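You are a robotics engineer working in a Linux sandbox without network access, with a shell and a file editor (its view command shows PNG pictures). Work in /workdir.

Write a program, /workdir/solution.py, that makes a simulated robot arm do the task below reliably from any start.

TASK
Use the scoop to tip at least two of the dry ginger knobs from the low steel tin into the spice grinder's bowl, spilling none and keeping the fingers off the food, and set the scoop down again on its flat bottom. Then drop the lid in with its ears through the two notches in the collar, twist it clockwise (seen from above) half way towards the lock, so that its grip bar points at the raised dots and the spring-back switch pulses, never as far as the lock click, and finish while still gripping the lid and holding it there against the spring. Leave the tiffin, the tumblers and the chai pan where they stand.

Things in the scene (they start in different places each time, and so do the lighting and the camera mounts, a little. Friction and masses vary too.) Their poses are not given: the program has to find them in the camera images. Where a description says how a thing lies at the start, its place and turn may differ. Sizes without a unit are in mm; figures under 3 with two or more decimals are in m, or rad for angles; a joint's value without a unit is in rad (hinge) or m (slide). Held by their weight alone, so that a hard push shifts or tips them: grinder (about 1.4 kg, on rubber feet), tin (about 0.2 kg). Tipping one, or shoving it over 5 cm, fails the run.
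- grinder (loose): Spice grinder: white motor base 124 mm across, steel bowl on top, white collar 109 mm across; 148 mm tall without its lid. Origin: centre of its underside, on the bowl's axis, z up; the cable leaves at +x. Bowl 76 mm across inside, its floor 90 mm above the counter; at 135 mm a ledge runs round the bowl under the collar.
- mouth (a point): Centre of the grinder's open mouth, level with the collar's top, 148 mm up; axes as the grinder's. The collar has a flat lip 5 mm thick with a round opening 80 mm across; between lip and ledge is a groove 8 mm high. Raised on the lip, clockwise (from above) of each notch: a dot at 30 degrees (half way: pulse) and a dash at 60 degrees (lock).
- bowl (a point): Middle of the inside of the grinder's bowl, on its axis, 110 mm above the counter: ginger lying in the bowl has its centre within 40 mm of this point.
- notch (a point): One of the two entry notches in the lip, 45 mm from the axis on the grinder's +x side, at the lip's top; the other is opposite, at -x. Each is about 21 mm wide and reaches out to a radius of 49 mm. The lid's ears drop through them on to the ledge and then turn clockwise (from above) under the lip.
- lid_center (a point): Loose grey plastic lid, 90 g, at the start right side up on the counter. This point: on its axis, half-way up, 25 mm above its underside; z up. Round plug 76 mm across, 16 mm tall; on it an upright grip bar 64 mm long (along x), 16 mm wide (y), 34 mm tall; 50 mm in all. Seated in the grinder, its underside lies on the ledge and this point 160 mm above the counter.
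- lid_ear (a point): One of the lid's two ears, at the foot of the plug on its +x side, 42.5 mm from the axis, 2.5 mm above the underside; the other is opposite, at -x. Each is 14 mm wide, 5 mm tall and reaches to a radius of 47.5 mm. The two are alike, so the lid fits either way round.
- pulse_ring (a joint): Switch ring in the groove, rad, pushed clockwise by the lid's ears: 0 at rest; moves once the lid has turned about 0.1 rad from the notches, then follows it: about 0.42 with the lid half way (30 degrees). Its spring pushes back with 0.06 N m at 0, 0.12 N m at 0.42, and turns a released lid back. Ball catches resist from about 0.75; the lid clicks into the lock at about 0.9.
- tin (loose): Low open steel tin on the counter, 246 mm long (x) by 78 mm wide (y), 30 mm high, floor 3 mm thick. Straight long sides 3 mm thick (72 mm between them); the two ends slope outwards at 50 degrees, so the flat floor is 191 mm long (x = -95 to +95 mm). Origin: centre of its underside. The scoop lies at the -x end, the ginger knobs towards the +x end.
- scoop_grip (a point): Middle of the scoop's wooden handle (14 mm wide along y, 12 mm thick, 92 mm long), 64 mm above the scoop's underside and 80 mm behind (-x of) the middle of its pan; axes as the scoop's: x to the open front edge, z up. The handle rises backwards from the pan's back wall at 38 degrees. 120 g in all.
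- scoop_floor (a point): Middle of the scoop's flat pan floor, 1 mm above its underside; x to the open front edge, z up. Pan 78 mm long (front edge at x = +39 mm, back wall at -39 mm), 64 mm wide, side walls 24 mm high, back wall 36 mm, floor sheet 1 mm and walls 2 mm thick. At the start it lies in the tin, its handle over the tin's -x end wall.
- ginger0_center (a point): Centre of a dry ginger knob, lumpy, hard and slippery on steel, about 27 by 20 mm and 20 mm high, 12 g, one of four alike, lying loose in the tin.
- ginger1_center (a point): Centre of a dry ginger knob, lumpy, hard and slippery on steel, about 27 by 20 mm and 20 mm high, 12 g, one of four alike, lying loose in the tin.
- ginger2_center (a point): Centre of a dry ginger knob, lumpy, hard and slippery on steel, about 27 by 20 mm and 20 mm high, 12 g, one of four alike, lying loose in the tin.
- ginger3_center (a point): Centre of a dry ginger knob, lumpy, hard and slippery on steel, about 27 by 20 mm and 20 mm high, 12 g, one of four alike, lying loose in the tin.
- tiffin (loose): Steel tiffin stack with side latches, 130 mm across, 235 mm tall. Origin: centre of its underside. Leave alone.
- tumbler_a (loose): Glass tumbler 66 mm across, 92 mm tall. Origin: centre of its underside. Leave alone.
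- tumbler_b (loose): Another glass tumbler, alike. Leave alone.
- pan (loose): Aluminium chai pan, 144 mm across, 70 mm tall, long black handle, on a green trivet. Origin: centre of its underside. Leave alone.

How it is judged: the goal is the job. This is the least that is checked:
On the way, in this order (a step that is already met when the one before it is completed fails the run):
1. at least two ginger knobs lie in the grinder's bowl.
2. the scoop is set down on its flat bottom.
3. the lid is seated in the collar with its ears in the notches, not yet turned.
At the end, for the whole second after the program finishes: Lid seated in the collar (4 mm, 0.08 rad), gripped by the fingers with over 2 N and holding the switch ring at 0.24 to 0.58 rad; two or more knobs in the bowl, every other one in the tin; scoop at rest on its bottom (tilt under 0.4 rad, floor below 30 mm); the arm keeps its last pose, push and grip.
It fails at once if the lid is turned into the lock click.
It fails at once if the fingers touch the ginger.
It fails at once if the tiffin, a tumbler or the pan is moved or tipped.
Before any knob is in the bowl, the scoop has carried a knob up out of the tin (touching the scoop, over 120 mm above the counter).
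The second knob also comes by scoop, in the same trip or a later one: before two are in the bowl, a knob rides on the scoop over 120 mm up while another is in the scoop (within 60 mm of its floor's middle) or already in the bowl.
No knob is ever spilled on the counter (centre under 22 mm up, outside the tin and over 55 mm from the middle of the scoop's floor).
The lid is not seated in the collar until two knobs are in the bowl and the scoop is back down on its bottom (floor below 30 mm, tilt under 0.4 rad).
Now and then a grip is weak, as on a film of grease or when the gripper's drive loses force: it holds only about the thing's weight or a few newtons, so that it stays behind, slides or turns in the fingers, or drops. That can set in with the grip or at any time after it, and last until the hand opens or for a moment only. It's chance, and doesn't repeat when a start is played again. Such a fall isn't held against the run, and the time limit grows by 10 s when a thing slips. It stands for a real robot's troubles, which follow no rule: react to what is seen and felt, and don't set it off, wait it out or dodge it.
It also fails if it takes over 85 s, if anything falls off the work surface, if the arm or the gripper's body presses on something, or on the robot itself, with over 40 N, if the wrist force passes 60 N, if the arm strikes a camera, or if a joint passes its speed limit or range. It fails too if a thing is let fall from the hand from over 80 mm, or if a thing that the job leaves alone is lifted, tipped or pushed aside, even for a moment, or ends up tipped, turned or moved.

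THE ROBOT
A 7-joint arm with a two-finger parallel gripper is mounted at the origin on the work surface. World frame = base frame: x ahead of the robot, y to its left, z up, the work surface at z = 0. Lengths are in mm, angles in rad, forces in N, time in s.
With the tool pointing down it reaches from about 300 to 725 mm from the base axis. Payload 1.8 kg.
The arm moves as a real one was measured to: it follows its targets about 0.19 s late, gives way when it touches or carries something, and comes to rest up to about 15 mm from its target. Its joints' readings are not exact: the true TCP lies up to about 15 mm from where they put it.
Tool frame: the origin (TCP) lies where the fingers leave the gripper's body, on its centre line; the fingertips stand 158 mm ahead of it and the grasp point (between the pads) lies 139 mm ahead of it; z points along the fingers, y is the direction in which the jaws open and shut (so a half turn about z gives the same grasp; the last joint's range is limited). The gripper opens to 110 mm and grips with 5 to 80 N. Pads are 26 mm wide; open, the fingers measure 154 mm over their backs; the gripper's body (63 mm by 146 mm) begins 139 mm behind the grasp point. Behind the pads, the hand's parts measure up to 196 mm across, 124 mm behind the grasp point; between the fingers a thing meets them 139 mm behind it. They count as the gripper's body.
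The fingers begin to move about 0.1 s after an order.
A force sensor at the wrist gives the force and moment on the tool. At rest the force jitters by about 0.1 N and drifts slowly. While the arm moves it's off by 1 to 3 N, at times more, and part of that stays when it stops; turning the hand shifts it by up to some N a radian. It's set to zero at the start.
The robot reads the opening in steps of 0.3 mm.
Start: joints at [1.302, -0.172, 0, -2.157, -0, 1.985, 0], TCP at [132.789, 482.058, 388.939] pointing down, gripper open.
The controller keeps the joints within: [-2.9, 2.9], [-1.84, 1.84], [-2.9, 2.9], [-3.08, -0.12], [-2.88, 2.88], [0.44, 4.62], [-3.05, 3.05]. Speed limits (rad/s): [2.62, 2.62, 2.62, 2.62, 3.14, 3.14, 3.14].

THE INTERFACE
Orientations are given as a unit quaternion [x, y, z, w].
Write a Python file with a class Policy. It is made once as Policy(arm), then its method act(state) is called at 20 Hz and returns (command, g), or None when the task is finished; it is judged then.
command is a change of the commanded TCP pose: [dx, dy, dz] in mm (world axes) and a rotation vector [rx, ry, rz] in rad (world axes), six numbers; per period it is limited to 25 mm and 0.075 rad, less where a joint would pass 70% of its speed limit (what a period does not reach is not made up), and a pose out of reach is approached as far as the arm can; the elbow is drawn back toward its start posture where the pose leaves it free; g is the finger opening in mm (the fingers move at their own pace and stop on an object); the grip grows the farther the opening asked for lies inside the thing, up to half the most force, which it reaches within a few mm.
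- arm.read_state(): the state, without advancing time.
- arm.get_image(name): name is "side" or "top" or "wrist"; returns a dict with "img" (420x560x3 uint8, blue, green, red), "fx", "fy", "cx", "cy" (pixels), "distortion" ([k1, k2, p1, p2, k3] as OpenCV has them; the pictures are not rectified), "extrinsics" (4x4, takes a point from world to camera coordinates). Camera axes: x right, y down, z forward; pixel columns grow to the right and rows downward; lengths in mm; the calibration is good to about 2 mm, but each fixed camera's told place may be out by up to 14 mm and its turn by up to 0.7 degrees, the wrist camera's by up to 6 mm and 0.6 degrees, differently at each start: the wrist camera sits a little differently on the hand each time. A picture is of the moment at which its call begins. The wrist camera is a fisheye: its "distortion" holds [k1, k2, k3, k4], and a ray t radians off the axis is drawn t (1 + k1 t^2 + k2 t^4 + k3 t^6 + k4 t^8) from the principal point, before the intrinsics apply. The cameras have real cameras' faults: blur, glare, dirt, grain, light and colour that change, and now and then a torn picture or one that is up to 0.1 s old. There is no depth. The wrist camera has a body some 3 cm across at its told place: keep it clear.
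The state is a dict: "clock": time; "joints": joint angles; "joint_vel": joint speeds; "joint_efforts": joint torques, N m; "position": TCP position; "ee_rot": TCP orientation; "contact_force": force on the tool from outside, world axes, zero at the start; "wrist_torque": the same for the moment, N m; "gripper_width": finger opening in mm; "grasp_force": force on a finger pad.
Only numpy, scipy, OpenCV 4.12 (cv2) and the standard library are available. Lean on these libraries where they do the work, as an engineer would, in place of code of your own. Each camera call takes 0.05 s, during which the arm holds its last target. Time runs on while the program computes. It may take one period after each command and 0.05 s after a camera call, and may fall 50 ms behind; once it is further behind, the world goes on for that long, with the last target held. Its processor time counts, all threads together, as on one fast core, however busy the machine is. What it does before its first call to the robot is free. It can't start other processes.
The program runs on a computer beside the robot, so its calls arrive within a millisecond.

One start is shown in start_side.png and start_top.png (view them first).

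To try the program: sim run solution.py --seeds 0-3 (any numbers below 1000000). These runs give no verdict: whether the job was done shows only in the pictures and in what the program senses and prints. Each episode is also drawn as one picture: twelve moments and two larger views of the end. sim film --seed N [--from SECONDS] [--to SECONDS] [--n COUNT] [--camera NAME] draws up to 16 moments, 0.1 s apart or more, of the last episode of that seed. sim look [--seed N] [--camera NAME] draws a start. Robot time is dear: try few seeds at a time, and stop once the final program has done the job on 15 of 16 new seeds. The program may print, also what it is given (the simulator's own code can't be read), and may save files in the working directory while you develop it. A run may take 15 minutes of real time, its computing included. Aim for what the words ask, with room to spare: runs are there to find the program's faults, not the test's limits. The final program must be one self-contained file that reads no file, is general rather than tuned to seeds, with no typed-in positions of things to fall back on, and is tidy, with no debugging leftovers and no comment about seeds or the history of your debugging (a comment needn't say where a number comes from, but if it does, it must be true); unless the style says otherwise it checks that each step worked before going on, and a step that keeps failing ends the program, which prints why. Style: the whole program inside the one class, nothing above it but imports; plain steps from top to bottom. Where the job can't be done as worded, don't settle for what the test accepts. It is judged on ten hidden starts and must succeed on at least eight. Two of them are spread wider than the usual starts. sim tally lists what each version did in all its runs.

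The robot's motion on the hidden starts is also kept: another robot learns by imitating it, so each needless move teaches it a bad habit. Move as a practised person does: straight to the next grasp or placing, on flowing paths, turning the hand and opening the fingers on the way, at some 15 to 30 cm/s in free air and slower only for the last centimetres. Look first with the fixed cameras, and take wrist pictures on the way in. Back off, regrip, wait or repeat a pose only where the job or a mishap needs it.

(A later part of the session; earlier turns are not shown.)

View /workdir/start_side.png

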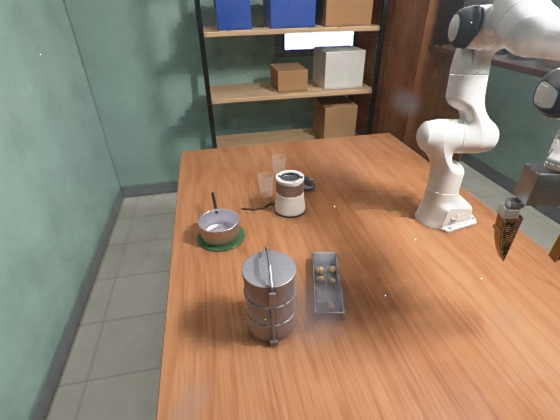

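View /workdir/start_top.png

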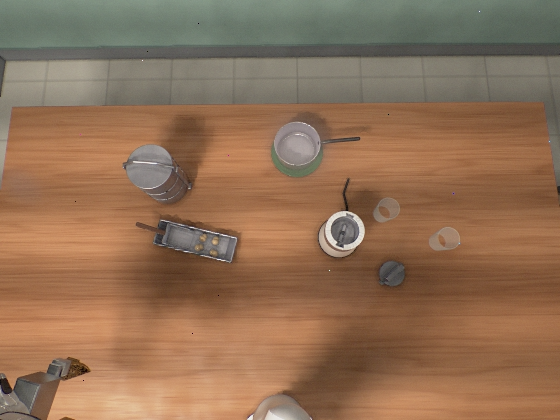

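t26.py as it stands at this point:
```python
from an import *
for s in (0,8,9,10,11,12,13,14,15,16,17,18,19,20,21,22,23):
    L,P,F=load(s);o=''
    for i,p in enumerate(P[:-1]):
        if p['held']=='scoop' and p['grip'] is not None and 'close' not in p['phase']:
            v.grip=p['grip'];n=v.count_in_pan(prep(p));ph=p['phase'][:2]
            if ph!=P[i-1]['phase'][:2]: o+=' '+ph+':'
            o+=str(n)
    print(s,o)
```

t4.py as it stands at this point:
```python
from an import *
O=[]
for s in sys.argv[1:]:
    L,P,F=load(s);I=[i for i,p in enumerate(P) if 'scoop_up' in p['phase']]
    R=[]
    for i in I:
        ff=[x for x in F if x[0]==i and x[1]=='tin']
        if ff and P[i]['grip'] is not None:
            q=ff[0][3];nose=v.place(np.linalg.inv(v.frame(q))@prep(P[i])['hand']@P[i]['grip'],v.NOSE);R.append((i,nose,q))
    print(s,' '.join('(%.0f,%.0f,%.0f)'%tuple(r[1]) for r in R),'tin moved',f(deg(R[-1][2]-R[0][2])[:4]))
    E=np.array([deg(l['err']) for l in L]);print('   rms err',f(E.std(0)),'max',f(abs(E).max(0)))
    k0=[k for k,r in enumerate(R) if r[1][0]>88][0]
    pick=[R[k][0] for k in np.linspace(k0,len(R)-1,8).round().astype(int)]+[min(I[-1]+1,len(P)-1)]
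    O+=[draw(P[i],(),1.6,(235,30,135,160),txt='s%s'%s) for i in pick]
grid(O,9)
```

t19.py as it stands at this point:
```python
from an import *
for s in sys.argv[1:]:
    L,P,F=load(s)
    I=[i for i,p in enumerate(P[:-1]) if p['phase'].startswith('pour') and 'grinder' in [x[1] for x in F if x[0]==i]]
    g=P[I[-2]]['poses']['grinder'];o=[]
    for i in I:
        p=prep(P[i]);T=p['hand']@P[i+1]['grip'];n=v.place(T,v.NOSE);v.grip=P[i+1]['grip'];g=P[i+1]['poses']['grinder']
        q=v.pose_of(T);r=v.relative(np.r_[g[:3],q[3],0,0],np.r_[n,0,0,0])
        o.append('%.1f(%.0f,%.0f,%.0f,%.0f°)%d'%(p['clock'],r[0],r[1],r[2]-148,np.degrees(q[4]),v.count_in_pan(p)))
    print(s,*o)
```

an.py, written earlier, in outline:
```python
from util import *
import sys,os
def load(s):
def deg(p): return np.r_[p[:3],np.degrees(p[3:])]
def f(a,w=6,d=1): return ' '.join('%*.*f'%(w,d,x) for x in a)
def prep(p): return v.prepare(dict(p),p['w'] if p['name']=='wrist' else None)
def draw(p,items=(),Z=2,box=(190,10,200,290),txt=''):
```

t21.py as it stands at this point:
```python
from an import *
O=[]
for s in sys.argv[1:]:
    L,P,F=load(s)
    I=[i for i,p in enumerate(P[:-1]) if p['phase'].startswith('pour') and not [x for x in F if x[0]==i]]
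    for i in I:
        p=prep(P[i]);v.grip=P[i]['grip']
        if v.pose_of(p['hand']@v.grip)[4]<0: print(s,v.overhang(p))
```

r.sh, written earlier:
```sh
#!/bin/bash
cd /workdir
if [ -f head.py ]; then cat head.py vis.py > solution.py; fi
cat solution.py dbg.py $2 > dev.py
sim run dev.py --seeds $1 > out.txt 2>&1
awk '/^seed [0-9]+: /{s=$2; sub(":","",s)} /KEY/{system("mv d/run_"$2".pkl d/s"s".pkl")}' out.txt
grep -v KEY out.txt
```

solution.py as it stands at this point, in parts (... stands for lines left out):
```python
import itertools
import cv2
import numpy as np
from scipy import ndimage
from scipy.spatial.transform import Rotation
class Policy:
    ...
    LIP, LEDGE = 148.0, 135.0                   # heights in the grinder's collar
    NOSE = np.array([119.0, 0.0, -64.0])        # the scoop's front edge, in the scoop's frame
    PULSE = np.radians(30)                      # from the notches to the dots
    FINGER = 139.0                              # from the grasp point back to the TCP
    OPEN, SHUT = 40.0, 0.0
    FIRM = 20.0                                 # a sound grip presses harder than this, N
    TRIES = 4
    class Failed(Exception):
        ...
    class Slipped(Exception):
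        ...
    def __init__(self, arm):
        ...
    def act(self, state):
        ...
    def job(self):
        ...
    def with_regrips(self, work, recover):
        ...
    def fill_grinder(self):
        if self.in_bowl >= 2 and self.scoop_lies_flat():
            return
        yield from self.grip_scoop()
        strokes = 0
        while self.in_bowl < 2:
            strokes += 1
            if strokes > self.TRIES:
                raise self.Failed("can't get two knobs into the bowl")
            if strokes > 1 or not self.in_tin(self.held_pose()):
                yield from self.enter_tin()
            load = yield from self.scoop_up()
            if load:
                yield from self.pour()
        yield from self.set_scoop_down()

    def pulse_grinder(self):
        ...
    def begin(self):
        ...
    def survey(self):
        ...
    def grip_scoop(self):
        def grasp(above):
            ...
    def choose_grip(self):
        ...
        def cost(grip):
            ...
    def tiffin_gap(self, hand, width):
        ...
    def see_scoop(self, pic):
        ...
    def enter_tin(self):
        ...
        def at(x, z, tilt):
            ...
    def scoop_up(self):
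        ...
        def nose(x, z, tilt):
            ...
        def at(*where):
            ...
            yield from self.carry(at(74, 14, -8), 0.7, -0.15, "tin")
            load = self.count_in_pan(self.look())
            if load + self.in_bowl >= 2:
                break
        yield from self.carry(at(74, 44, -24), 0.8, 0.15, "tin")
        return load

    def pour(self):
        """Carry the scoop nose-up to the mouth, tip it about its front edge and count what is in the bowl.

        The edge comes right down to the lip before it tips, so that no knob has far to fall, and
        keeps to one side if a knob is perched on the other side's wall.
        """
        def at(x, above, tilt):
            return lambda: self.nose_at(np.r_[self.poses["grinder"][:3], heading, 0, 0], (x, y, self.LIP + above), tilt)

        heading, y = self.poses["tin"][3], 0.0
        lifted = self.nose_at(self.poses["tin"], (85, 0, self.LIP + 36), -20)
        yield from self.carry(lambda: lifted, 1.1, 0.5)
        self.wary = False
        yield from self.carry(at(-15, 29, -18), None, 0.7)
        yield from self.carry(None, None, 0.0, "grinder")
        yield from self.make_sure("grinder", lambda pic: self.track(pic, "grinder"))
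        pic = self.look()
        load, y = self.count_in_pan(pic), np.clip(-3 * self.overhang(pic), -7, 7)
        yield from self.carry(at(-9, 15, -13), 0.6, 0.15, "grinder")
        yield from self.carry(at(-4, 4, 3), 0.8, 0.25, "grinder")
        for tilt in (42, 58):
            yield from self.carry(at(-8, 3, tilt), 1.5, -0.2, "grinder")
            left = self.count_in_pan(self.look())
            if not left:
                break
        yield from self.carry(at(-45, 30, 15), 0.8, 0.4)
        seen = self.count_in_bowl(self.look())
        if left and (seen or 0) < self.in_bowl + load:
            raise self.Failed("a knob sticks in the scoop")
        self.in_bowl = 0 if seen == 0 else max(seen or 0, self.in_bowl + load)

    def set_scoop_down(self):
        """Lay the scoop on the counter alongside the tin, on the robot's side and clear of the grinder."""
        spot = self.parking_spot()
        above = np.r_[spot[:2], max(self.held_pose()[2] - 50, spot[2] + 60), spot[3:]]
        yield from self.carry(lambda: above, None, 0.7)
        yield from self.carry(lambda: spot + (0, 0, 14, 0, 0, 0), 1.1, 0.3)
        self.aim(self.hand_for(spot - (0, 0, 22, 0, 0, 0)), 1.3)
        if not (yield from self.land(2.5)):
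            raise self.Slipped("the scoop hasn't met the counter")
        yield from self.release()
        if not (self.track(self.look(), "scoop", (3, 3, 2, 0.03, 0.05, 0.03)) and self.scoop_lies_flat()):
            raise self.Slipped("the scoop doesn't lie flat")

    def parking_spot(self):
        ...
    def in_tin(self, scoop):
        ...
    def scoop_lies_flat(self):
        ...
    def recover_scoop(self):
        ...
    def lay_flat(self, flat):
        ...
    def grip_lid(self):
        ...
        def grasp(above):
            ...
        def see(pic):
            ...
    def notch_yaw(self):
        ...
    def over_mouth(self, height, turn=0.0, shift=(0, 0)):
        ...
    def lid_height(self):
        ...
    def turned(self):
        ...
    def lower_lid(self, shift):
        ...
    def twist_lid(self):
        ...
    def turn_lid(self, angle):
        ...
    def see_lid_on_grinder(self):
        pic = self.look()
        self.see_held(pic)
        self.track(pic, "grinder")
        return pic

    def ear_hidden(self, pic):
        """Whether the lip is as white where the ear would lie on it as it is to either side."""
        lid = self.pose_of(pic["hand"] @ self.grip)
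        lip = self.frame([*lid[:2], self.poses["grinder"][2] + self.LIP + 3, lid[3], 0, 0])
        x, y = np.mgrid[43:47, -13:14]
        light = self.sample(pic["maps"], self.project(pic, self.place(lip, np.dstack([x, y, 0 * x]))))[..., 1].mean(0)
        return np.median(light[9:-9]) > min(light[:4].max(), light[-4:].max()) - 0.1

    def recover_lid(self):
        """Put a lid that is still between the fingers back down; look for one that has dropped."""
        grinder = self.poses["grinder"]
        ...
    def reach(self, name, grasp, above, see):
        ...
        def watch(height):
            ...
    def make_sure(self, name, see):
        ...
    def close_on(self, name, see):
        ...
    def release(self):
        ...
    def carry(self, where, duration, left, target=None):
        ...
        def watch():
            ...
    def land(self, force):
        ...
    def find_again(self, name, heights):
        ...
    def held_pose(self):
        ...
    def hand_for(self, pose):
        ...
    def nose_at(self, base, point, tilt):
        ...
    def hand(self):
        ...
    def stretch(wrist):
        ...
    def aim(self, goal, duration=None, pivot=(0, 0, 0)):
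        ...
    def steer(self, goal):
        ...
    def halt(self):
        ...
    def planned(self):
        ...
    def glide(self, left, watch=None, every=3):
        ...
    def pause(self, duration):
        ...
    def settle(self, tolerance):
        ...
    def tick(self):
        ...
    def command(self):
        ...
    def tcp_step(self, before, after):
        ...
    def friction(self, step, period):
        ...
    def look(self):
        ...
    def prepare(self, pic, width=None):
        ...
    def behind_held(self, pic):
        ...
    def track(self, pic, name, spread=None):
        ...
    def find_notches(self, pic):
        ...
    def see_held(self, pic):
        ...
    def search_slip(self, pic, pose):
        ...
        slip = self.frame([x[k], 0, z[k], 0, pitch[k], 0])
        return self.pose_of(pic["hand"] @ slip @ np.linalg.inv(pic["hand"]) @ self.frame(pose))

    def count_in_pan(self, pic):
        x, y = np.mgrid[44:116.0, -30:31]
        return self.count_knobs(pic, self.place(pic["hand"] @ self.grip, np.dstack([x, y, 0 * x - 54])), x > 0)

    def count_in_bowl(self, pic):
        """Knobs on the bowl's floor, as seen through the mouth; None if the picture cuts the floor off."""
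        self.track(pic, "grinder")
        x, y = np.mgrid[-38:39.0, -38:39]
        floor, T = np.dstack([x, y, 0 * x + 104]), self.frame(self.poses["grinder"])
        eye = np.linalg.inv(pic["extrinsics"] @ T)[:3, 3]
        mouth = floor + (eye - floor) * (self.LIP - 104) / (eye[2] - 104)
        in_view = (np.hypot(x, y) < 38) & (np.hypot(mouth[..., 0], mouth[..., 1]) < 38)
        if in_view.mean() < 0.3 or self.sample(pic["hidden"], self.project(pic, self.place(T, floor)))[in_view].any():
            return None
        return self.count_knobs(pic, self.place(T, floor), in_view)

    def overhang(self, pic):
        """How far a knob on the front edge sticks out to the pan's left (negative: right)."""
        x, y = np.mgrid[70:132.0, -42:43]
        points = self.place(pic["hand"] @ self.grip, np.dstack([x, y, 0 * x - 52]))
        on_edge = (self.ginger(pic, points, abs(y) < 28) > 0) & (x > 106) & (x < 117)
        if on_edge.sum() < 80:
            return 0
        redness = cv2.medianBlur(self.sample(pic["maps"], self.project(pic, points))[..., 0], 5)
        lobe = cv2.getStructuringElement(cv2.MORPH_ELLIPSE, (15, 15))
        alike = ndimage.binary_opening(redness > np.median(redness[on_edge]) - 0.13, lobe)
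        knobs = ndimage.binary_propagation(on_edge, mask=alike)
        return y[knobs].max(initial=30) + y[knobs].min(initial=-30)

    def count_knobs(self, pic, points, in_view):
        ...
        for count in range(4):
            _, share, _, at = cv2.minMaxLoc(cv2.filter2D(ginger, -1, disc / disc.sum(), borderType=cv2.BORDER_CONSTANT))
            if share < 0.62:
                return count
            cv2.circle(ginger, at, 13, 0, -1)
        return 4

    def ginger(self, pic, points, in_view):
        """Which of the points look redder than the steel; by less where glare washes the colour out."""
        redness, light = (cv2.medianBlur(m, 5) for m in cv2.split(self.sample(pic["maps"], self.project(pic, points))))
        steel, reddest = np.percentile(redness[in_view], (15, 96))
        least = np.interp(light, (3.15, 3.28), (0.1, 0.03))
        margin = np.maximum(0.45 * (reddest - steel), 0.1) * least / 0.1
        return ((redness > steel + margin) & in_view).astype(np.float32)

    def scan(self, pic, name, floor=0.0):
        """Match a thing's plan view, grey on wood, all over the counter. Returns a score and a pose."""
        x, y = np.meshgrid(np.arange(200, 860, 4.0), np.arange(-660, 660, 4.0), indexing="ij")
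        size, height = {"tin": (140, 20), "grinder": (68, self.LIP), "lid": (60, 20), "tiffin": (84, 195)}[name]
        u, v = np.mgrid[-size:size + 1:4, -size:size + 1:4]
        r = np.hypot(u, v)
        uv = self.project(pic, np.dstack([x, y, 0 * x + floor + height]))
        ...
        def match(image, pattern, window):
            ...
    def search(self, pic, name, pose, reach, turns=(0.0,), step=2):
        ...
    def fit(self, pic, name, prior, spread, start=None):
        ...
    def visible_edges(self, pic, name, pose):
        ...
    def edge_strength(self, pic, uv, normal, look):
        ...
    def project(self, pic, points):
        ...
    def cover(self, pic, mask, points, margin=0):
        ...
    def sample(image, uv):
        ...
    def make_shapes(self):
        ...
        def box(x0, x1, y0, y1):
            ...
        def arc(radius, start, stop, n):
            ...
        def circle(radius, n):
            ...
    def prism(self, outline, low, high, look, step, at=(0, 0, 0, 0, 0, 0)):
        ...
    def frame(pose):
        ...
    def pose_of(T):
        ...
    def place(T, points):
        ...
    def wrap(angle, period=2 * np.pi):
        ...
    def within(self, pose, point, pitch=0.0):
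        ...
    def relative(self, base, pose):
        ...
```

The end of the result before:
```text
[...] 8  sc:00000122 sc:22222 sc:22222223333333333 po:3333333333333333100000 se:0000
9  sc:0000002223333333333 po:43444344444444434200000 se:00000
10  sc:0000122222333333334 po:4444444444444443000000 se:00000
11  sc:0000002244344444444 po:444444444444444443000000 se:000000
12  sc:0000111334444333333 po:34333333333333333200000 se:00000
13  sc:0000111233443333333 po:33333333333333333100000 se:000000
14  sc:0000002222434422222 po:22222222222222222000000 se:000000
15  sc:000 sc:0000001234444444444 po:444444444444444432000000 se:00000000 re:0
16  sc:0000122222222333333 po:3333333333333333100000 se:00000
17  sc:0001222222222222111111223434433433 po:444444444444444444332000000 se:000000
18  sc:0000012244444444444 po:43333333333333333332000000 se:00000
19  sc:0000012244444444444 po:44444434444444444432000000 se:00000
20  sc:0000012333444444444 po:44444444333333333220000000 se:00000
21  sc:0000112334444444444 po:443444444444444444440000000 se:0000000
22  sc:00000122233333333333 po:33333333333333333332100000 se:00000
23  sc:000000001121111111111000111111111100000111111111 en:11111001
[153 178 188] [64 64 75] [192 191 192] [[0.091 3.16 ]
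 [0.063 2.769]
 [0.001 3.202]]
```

```bash
cd /workdir && cat > e13.py <<'E'
exec(open('ed.py').read())
between('        least = np.interp(light','        return ((redness >','''        margin = max(0.45 * (reddest - steel), 0.1) * np.interp(light, (3.08, 3.19), (1, 0.3))
''')
save()
E
python3 e13.py; python3 t26.py
```

```text
0  sc:0000001233444433333 po:12333333333333332000000 se:000000
8  sc:00000122 sc:22222 sc:22222223333333333 po:3333333333333333100000 se:0000
9  sc:0000002223333333333 po:44444344444444434200000 se:00000
10  sc:0000122222444444444 po:4444444444444443000000 se:00000
11  sc:0000002244444444444 po:444444444444444443000000 se:000000
12  sc:0000111334444333333 po:34333333333333333200000 se:00000
13  sc:0000111233443333333 po:33333333333333333100000 se:000000
14  sc:0000002222434422222 po:22222222222222222000000 se:000000
15  sc:111 sc:1111111234444444444 po:444444444444444432110002 se:20021100 re:1
16  sc:0000122222222333333 po:3333333333333333100000 se:00000
17  sc:0001222222222222111111223434433433 po:444444444444444444332000000 se:000000
18  sc:0000012244444444444 po:43333333333333333332000000 se:00000
19  sc:0000012244444444444 po:44444434444444444432000000 se:00000
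20  sc:0000012333444444444 po:44444444333333333220000000 se:00000
21  sc:0000112334444444444 po:443444444444444444440000000 se:0000000
22  sc:00000122233333333333 po:33333333333333333332100000 se:00000
23  sc:000000112222322222222222222222222222222222222221 en:22222222
```

```bash
cd /workdir && cat > e13.py <<'E'
exec(open('ed.py').read())
between('        margin = max(0.45','    def scan','''        usual, glare = steel + max(0.45 * (reddest - steel), 0.1), np.interp(light, (3.08, 3.19), (0, 1))
        return ((redness > (1 - glare) * usual + glare * (max(steel, 0) + 0.03)) & in_view).astype(np.float32)

''')
save()
E
python3 e13.py; python3 t26.py; ./r.sh 23-26;  python3 t4.py 23 24 25 26 | grep -o "tin moved.*"; sim tally | tail -2
```

```text
0  sc:0000001233444433333 po:12333333333333332000000 se:000000
8  sc:00000122 sc:22222 sc:22222223333333333 po:3333333333333333100000 se:0000
9  sc:0000002223333333333 po:43444344444444434200000 se:00000
10  sc:0000122222444444444 po:4444444444444443000000 se:00000
11  sc:0000002244444444444 po:444444444444444443000000 se:000000
12  sc:0000111334444333333 po:34333333333333333200000 se:00000
13  sc:0000111233443333333 po:33333333333333333100000 se:000000
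14  sc:0000002222434422222 po:22222222222222222000000 se:000000
15  sc:000 sc:0000001234444444444 po:444444444444444432000000 se:00000000 re:0
16  sc:0000122222222333333 po:3333333333333333100000 se:00000
17  sc:0001222222222222111111223434433433 po:444444444444444444332000000 se:000000
18  sc:0000012244444444444 po:43333333333333333332000000 se:00000
19  sc:0000012244444444444 po:44444434444444444432000000 se:00000
20  sc:0000012333444444444 po:44444444333333333220000000 se:00000
21  sc:0000112334444444444 po:443444444444444444440000000 se:0000000
22  sc:00000122233333333333 po:33333333333333333332100000 se:00000
23  sc:000000112222322222222222222222222222222222222221 en:22222222
seed 23: ran (17.28 s, 0.28 s of it while the program computed)
  peaks (forces smoothed over 0.04 s; joint_speed as a share of its limit): {'wrist_N': 4.96, 'joint_speed': 0.45}
  printed:
    Stopped: a knob sticks in the scoop
seed 24: ran (27.59 s, 0.59 s of it while the program computed)
  peaks (forces smoothed over 0.04 s; joint_speed as a share of its limit): {'wrist_N': 7.18, 'joint_speed': 0.42}
  printed:
    Done: 4 knobs in the bowl, lid held at 29 degrees.
seed 25: ran (27.72 s, 0.37 s of it while the program computed)
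  peaks (forces smoothed over 0.04 s; joint_speed as a share of its limit): {'wrist_N': 7.42, 'joint_speed': 0.38}
  printed:
    Done: 4 knobs in the bowl, lid held at 29 degrees.
seed 26: ran (31.94 s, 0.39 s of it while the program computed)
  peaks (forces smoothed over 0.04 s; joint_speed as a share of its limit): {'wrist_N': 6.16, 'joint_speed': 0.4}
  printed:
    6.5 s: the grip on the scoop has gone weak
    Done: 3 knobs in the bowl, lid held at 28 degrees.
seed 23 drawn, picture: /workdir/pics/film_65_23.png
seed 24 drawn, picture: /workdir/pics/film_65_24.png
seed 25 drawn, picture: /workdir/pics/film_65_25.png
seed 26 drawn, picture: /workdir/pics/film_65_26.png
4 run
tin moved    1.2    0.4    0.1    0.1
tin moved   -0.9   -2.8    0.7   -0.1
tin moved   -0.3   -5.4   -1.0    0.7
tin moved    1.5    0.3   -1.2    0.5
version 15, dev.py: 4 runs, on seeds 23-26; peak wrist force 7 N, highest fall 55 mm, largest shift of a thing to be left alone 0 mm
The program as it stands hasn't run.
```

```bash
cd /workdir && python3 t19.py 23; python3 an.py pics 23 9 17.3 20;  python3 an.py log 23 12 17 4 | cut -c1-170
```

View /workdir/m.png

```text
23 10.4(-152,39,37,-18°)4 10.6(-104,25,32,-19°)3 10.8(-71,14,30,-19°)3 11.0(-38,5,30,-18°)3 11.2(-18,-5,26,-18°)3 11.4(-14,-5,25,-18°)4 11.6(-14,-3,18,-15°)4 11.8(-10,-1,17,-13°)3 12.0(-11,0,14,-10°)2 12.2(-6,1,10,-4°)2 12.4(-1,3,5,1°)2 12.6(-2,3,3,5°)2 12.8(-10,2,-1,11°)2 13.0(-12,-4,-9,20°)3 13.2(-13,-2,-7,28°)2 13.4(-13,1,-3,35°)2 13.6(-10,2,-1,40°)2 13.8(-4,2,2,42°)2 14.0(-5,2,2,42°)2 14.2(-8,2,2,42°)2 14.4(-9,-0,4,44°)2 14.6(-9,-2,3,47°)2 14.8(-9,-1,2,50°)2 15.0(-9,-1,1,53°)2 15.2(-5,-1,2,56°)2 15.4(-2,-1,3,57°)3
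12.08 pour                505.2  102.6  204.2  -99.7   22.6   -0.1 |e -1.0 -3.0  0.7 -0.1  0.1 -0.0 |t  1.0  0.3  5.1  0.3 |F -4.0  1.5  0.6 -0.08  0.06 -0.04 |11.7 39.9
12.33 pour                501.7   87.4  212.3  -99.8   29.6   -0.2 |e  0.5  3.9  0.5  0.3  0.1  0.2 |t  1.0  0.5  5.2  0.3 |F -2.9 -1.8 -0.6 -1.14  0.08 -0.04 |11.7 39.9
12.58 pour                499.7   81.6  219.2  -99.5   34.6    0.1 |e  0.9  3.2  1.1  0.2  0.5  0.0 |t  1.2  1.0  5.4  0.3 |F -2.6 -1.0 -1.8 -1.74  0.11 -0.10 |11.7 39.9
12.88 pour                491.6   77.9  233.9  -99.5   44.3   -0.5 |e  5.1 -5.0  1.7  0.2  0.2  0.6 |t  1.8  0.6  5.5  0.4 |F -3.4  0.2 -1.9 -1.68  0.27  0.04 |11.7 39.9
13.13 pour                488.3   59.1  246.4 -100.3   53.9   -0.9 |e  4.2 -0.9  3.1  0.8  0.1  1.0 |t  2.3  0.5  5.7  0.4 |F -4.0 -1.4 -2.1 -2.32  0.29 -0.06 |11.7 39.9
13.38 pour                487.9   40.9  258.4 -100.9   62.2   -1.1 |e  0.6  0.4  3.8  1.0  0.5  1.0 |t  2.3  0.4  6.0  0.4 |F -3.7 -0.6 -2.6 -2.57  0.34 -0.10 |11.7 40.0
13.68 pour                484.5   24.0  265.8 -101.3   67.8   -1.2 |e  0.2  2.4  4.6  1.3  0.4  1.0 |t  2.3  0.9  7.6  0.5 |F -3.0 -1.1 -3.0 -2.56  0.39 -0.04 |11.7 40.0
13.98 pour                483.5   21.9  267.1 -101.1   68.5   -0.9 |e -0.9  1.8  2.7  0.8  0.2  0.6 |t  2.1  2.6  8.1  0.6 |F -3.0 -0.3 -1.9 -2.56  0.40 -0.06 |11.7 40.0
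14.28 pour                482.0   24.5  269.7 -100.7   69.7   -0.9 |e -0.9 -2.7 -0.3  0.1  0.3  0.5 |t  1.3  1.7  8.2  0.7 |F -2.8  0.1 -1.9 -2.47  0.38 -0.03 |11.7 40.0
14.53 pour                478.6   17.3  270.8 -101.3   72.8   -1.2 |e  1.3 -1.0  0.1  0.7  0.1  0.7 |t  1.6  1.5  8.1  0.7 |F -3.5 -1.1 -2.3 -2.64  0.41 -0.02 |11.7 40.0
14.78 pour                478.1    9.0  271.1 -101.9   76.6   -1.8 |e  0.2 -0.7  1.7  1.4  0.3  1.3 |t  1.7  1.3  8.4  0.8 |F -2.9 -0.2 -2.6 -2.77  0.43 -0.06 |11.7 40.0
15.08 pour                476.5   -0.9  272.1 -103.4   81.4   -3.3 |e -0.2 -1.0  2.2  2.7  0.2  2.7 |t  1.6  0.9  8.8  0.8 |F -3.0  0.1 -1.7 -2.70  0.44 -0.02 |11.7 40.0
15.33 pour                475.4   -7.5  272.4 -105.0   83.8   -4.6 |e  0.0  0.5  1.9  4.2  0.1  4.0 |t  1.6  1.0  9.4  0.9 |F -3.2  0.2 -1.9 -2.76  0.45 -0.03 |11.7 40.0
15.63 pour                475.6   -6.8  273.9 -104.2   84.8   -3.9 |e -0.0  0.1 -0.7  3.6 -0.1  3.4 |t  1.6  1.2  9.3  0.8 |F -3.5  0.2 -2.0 -2.73  0.45 -0.04 |11.7 40.0
15.88 pour                480.7   -1.7  269.6 -103.2   82.6   -2.3 |e -2.4 11.8  4.6  2.7 -2.8  1.9 |t  1.6  1.7  9.3  0.6 |F -3.5 -2.6 -3.8 -2.99  0.51 -0.08 |11.7 40.0
```

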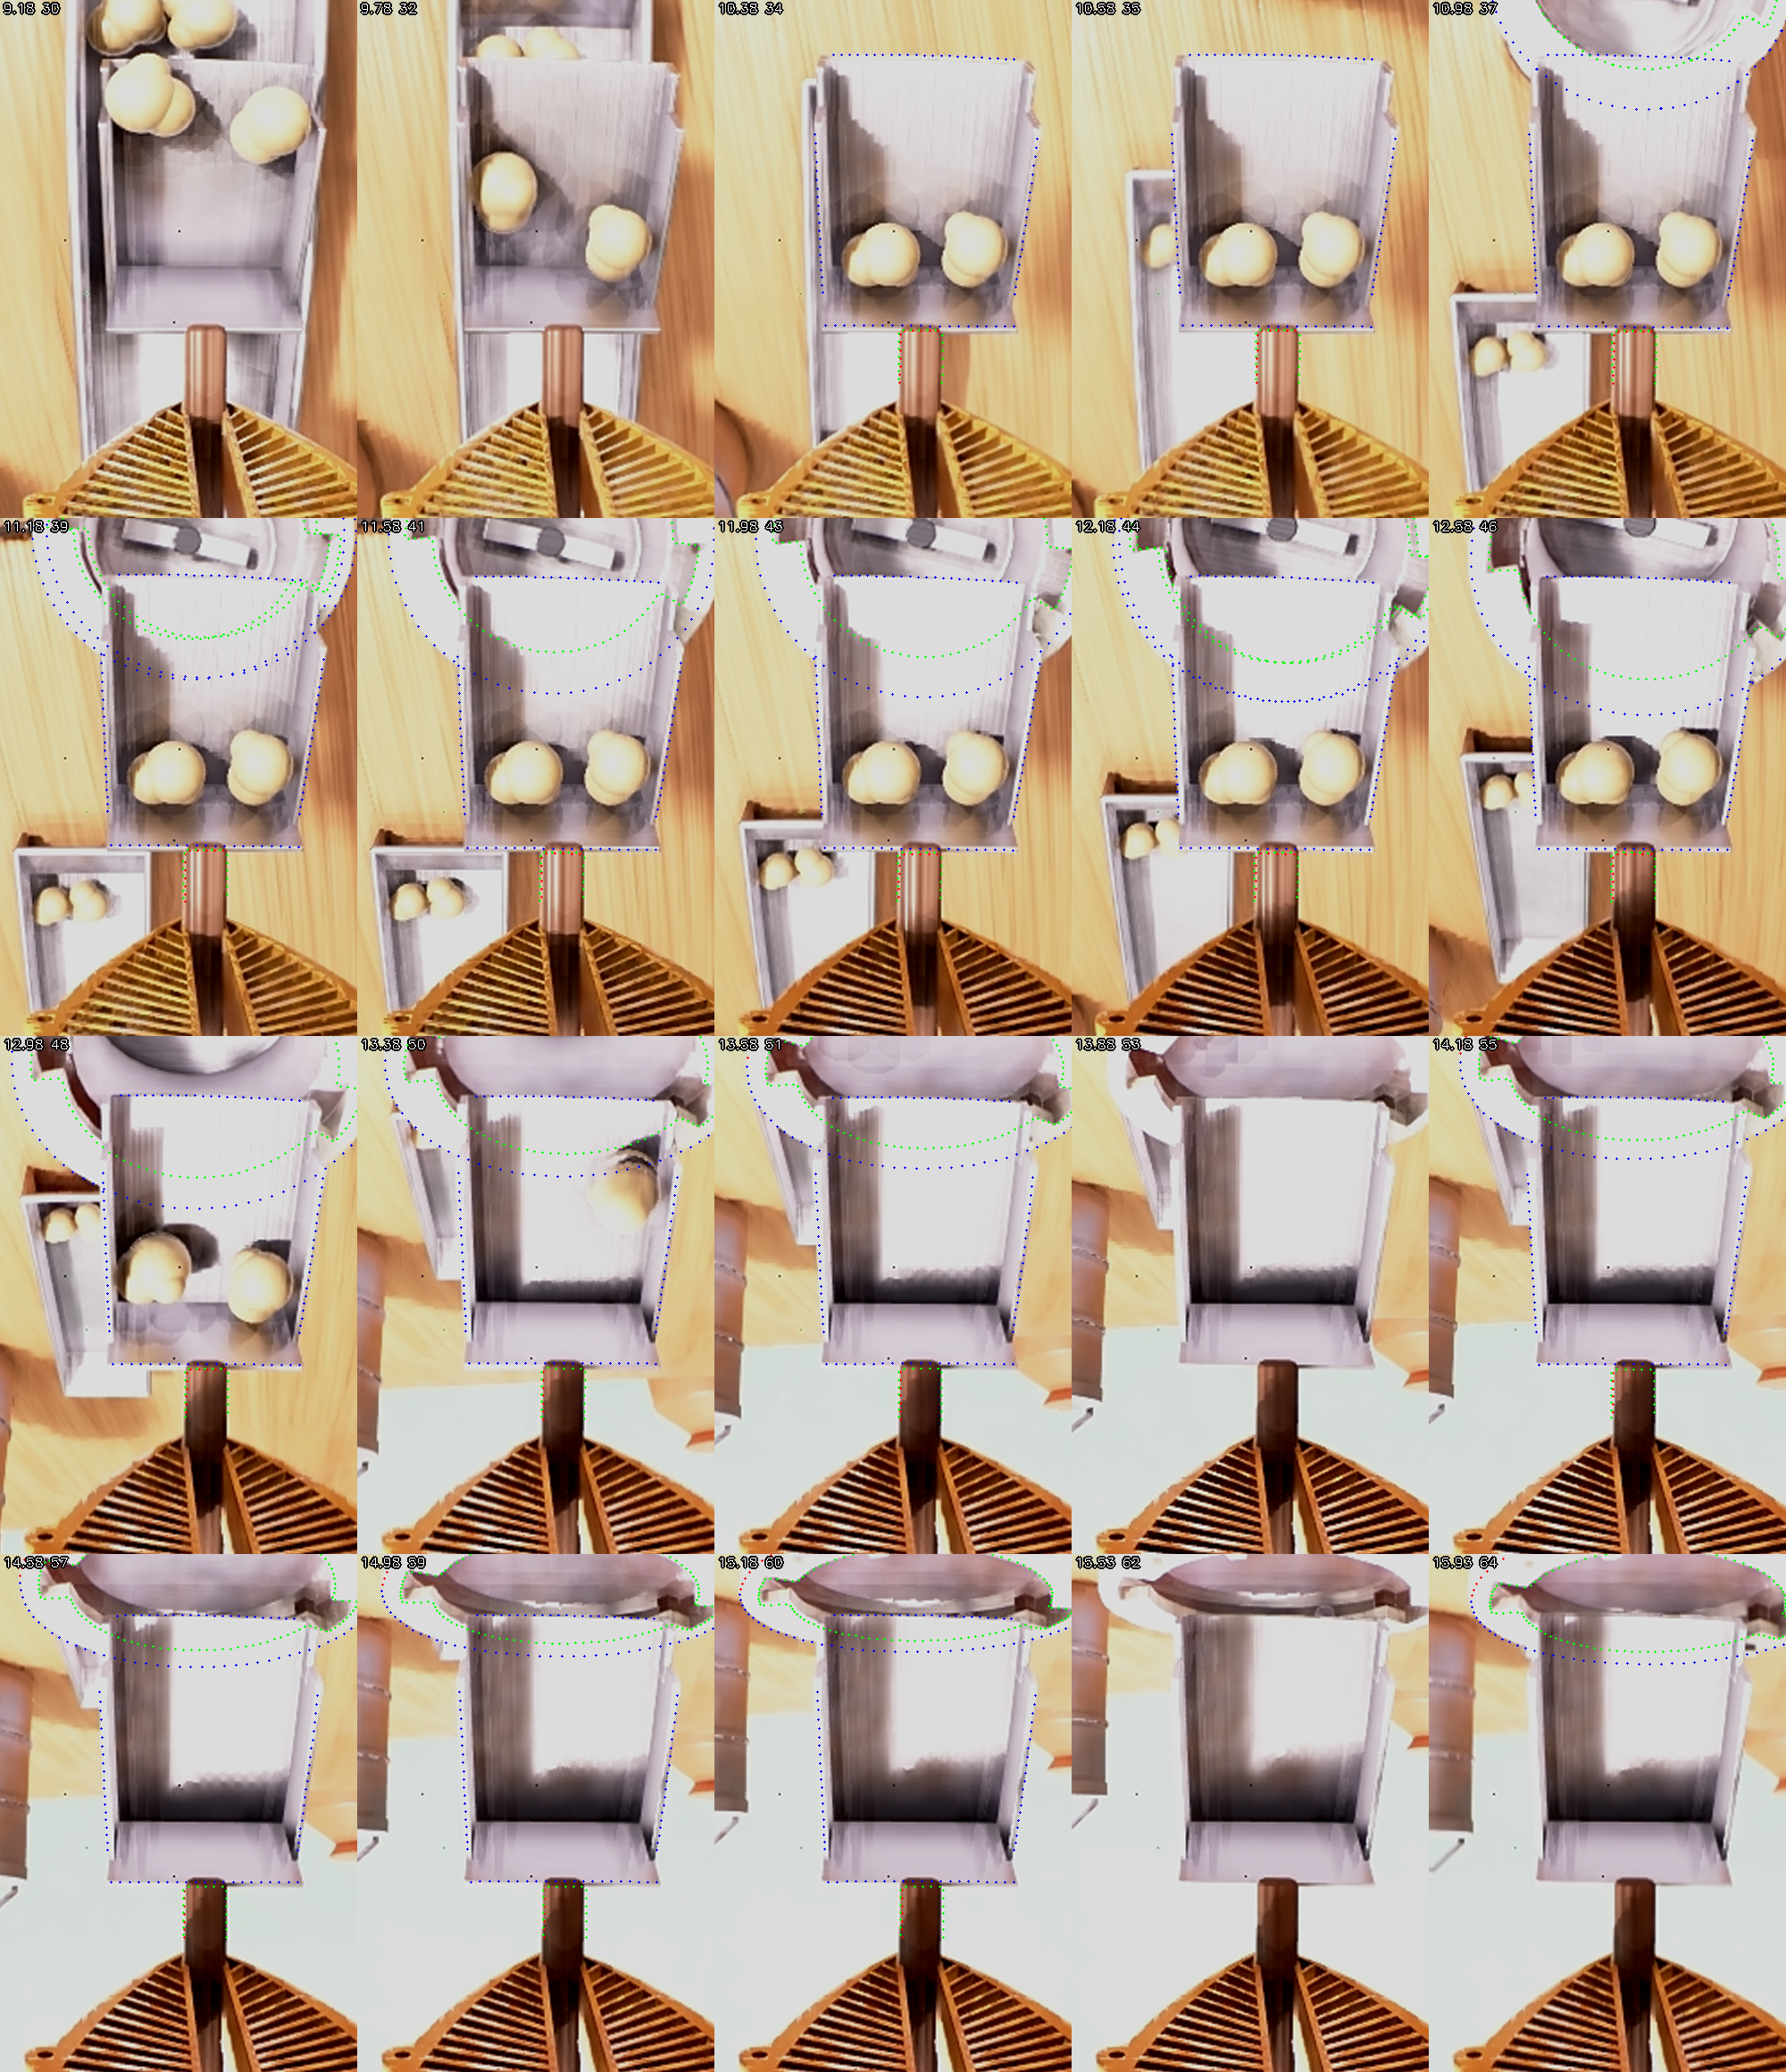

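```bash
cd /workdir && cat > t27.py <<'E'
from an import *
def ginger(pic,points,in_view):
    b,g,r=cv2.split(cv2.medianBlur(v.sample(pic['img'],v.project(pic,points)),5).astype(np.float32))
    y=(g-b)/(g+b+20);steel,most=np.percentile(y[in_view],(15,96))
    usual=max(steel,FL)+max(.45*(most-max(steel,FL)),M);glare=np.interp(g/pic['img'][...,1].max(),(.85,.97),(0,1))
    return ((y>(1-glare)*usual+glare*(max(steel,0)+.02))&in_view).astype(np.float32)
v.ginger=ginger;FL=float(sys.argv[1]);M=float(sys.argv[2])
for s in (0,8,9,10,11,12,13,14,15,16,17,18,19,20,21,22,23,24,25,26):
    L,P,F=load(s);o='';b=''
    for i,p in enumerate(P[:-1]):
        if p['held']=='scoop' and p['grip'] is not None and 'close' not in p['phase']:
            v.grip=p['grip'];n=v.count_in_pan(prep(p));ph=p['phase'][:2]
            if ph!=P[i-1]['phase'][:2]: o+=' '+ph+':'
            o+=str(n)
            if ph=='po' and P[i+1]['phase'][:2]!='po':
                v.poses=dict(p['poses']);v.held='scoop';v.seen={'grinder'};v.seated=False;v.notch_votes=np.zeros(90);b=v.count_in_bowl(prep(p))
    print(s,o,'bowl',b)
E
python3 t27.py -0.02 0.07
```

```text
0  sc:0000000244444433333 po:22333333333333332000000 se:000000 bowl 3
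8  sc:00000122 sc:22222 sc:22122223333333333 po:3333333333333332100000 se:0000 bowl 3
9  sc:0000002222223222222 po:30424344444444433100000 se:00000 bowl 3
10  sc:0000022222444444444 po:4444444444444443000000 se:00000 bowl 4
11  sc:0000002244444444444 po:444444444444444443000000 se:000000 bowl 3
12  sc:0000111334443333333 po:33333333333333333200000 se:00000 bowl None
13  sc:0000111233433333333 po:33333333333333333100000 se:000000 bowl None
14  sc:0000002212434422222 po:22222222222222222000000 se:000000 bowl 1
15  sc:000 sc:0000001134444444444 po:444444444444443332000000 se:00000000 re:0 bowl 3
16  sc:0000012222222333333 po:3333333333333333100000 se:00000 bowl None
17  sc:0001222222222222111111123434433433 po:444444444444444444332000000 se:000000 bowl 3
18  sc:0000012244444444444 po:43333333333333333332000000 se:00000 bowl 4
19  sc:0000012234434344344 po:34444444444444444432000000 se:00000 bowl 3
20  sc:0000012333444444444 po:44444444343333222220000000 se:00000 bowl 4
21  sc:0000012334444444444 po:444444444444444444440000000 se:0000000 bowl 3
22  sc:00000022233333333333 po:33343333333333333332100000 se:00000 bowl 3
23  sc:0001122222233222222 po:2222222222222222222210000000000000 bowl 
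24  sc:0000122222444444444 po:4444444444444443331000000 se:0000 bowl 3
25  sc:00000122344333333333 po:3333333333333333211000000 se:00000 bowl 2
26  sc:000002 sc:00000122333333333 po:3333232322222222332000000 se:00000 bowl 3
```

```bash
cd /workdir && python3 t27.py -0.03 0.045
```

```text
0  sc:0000101244444433333 po:22333333333333332000000 se:000000 bowl 3
8  sc:00000122 sc:22222 sc:22122223333333333 po:3333333333333333100000 se:0000 bowl 3
9  sc:0000002222333333344 po:42434344444444433100000 se:00000 bowl 3
10  sc:0000022222444444444 po:4444444444444443000000 se:00000 bowl 4
11  sc:0000002244444444444 po:444444444444444443000000 se:000000 bowl 3
12  sc:0000111334443333333 po:33333333333333333200000 se:00000 bowl None
13  sc:0000111233433333333 po:33333333333333333100000 se:000000 bowl None
14  sc:0000002212434422222 po:22222222222222222000000 se:000000 bowl 2
15  sc:000 sc:0000001134444444444 po:444444444444444332000000 se:00000000 re:0 bowl 3
16  sc:0000112222222333333 po:3333333333333333100000 se:00000 bowl None
17  sc:0001222222222222111111123434433433 po:444444444444444444332001100 se:000000 bowl 3
18  sc:0000112244444444444 po:43333333333333333332000000 se:00000 bowl 4
19  sc:0000012234444344344 po:34444444444444444432000000 se:00000 bowl 3
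20  sc:0000012343444444444 po:44444444343333222220000000 se:00000 bowl 4
21  sc:0000012334444444444 po:444444444444444444440011110 se:0200000 bowl 3
22  sc:00000022234333333333 po:33343333333333333332100000 se:00000 bowl 3
23  sc:0001122222233222222 po:2223222222222222222211111111111221 bowl 
24  sc:0000122222444444444 po:4444444444444443331000000 se:0000 bowl 3
25  sc:00000122344333333333 po:3333333333333333211000000 se:00000 bowl 2
26  sc:000012 sc:00000222333333333 po:3333232333333223332000000 se:00000 bowl 3
```

```bash
cd /workdir && cat > e14.py <<'E'
exec(open('ed.py').read())
between('    def ginger(self','    def scan','''    def ginger(self, pic, points, in_view):
        """Which of the points look yellower than the steel; by less where glare washes the colour out."""
        blue, green, _ = cv2.split(cv2.medianBlur(self.sample(pic["img"], self.project(pic, points)), 5) * 1.0)
        yellow = (green - blue) / (green + blue + 20)
        steel, most = np.percentile(yellow[in_view], (15, 96)).clip(-0.02)
        usual = steel + max(0.45 * (most - steel), 0.062)
        glare = np.interp(green / pic["img"][..., 1].max(), (0.85, 0.97), (0, 1))
        return ((yellow > (1 - glare) * usual + glare * (max(steel, 0) + 0.02)) & in_view).astype(np.float32)

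''')
between('        pic = self.look()\n        load, y =','    def set_scoop_down','''        pic = self.look()
        counts, y = [load, self.count_in_pan(pic)], np.clip(-3 * self.overhang(pic), -7, 7)
        yield from self.carry(at(-9, 15, -13), 0.6, 0.15, "grinder")
        load = int(np.median(counts + [self.count_in_pan(self.look())]))
        yield from self.carry(at(-4, 4, 3), 0.8, 0.25, "grinder")
        for tilt in (42, 52):
            yield from self.carry(at(-8, 3, tilt), 1.5 if tilt == 42 else 0.6, -0.15, "grinder")
            left = self.count_in_pan(self.look())
            if not left:
                break
        yield from self.carry(at(-45, 30, 15), 0.8, 0.4)
        pic = self.look()
        if left and self.count_in_pan(pic) >= max(load, 2):
            raise self.Failed("the knobs stick in the scoop")
        self.in_bowl = max(self.in_bowl + load, self.count_in_bowl(pic))

''')
rep('for tilt in (42, 52):','for tilt, duration in ((42, 1.5), (52, 0.6)):')
rep('1.5 if tilt == 42 else 0.6','duration')
rep('def pour(self):','def pour(self, load):')
rep('yield from self.pour()','yield from self.pour(load)')
between('    def count_in_bowl','        self.track(pic, "grinder")\n        x, y = np.mgrid[-38','''    def count_in_bowl(self, pic):
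        """Knobs on that part of the bowl's floor which can be seen through the mouth."""
''')
between('        if in_view.mean() < 0.3','    def overhang','''        in_view &= self.sample(pic["hidden"], self.project(pic, self.place(T, floor))) == 0
        return self.count_knobs(pic, self.place(T, floor), in_view) if in_view.mean() > 0.3 else 0

''')
save()
E
python3 e14.py; sed -i '/^def ginger/,/^v.ginger/d' t27.py; python3 t27.py; python3 t21.py 8 15 16 17 18 19 20 24 25 26| xargs -d'\n' printf '%s | '
```

```text
0  sc:0000001244444433333 po:22333333333333332000000 se:000000 bowl 3
8  sc:00000122 sc:22222 sc:22122223333333333 po:3333333333333333100000 se:0000 bowl 3
9  sc:0000002222233333344 po:30424344444444433100000 se:00000 bowl 3
10  sc:0000022222444444444 po:4444444444444443000000 se:00000 bowl 4
11  sc:0000002244444444444 po:444444444444444443000000 se:000000 bowl 3
12  sc:0000111334443333333 po:33333333333333333200000 se:00000 bowl 0
13  sc:0000111233433333333 po:33333333333333333100000 se:000000 bowl 0
14  sc:0000002212434422222 po:22222222222222222000000 se:000000 bowl 1
15  sc:000 sc:0000001134444444444 po:444444444444443332000000 se:00000000 re:0 bowl 3
16  sc:0000012222222333333 po:3333333333333333100000 se:00000 bowl 1
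17  sc:0001222222222222111111123434433433 po:444444444444444444332000000 se:000000 bowl 3
18  sc:0000112244444444444 po:43333333333333333332000000 se:00000 bowl 4
19  sc:0000012234444344344 po:34444444444444444432000000 se:00000 bowl 3
20  sc:0000012333444444444 po:44444444343333222220000000 se:00000 bowl 4
21  sc:0000012334444444444 po:444444444444444444440000000 se:0000000 bowl 3
22  sc:00000022233333333333 po:33343333333333333332100000 se:00000 bowl 3
23  sc:0001122222233222222 po:2222222222222222222210000000000000 bowl 
24  sc:0000122222444444444 po:4444444444444443331000000 se:0000 bowl 3
25  sc:00000122344333333333 po:3333333333333333211000000 se:00000 bowl 2
26  sc:000012 sc:00000222333333333 po:3333232333333222332000000 se:00000 bowl 3
8 -1.0 | 15 3.0 | 16 0 | 17 0.0 | 18 4.0 | 19 0 | 20 0.0 | 24 -12.0 | 24 -12.0 | 24 -12.0 | 24 -3.0 | 25 1.0 | 25 2.0 | 25 0.0 | 25 0.0 | 26 0.0 | 26 0 | 26 0 | 26 0 |
```

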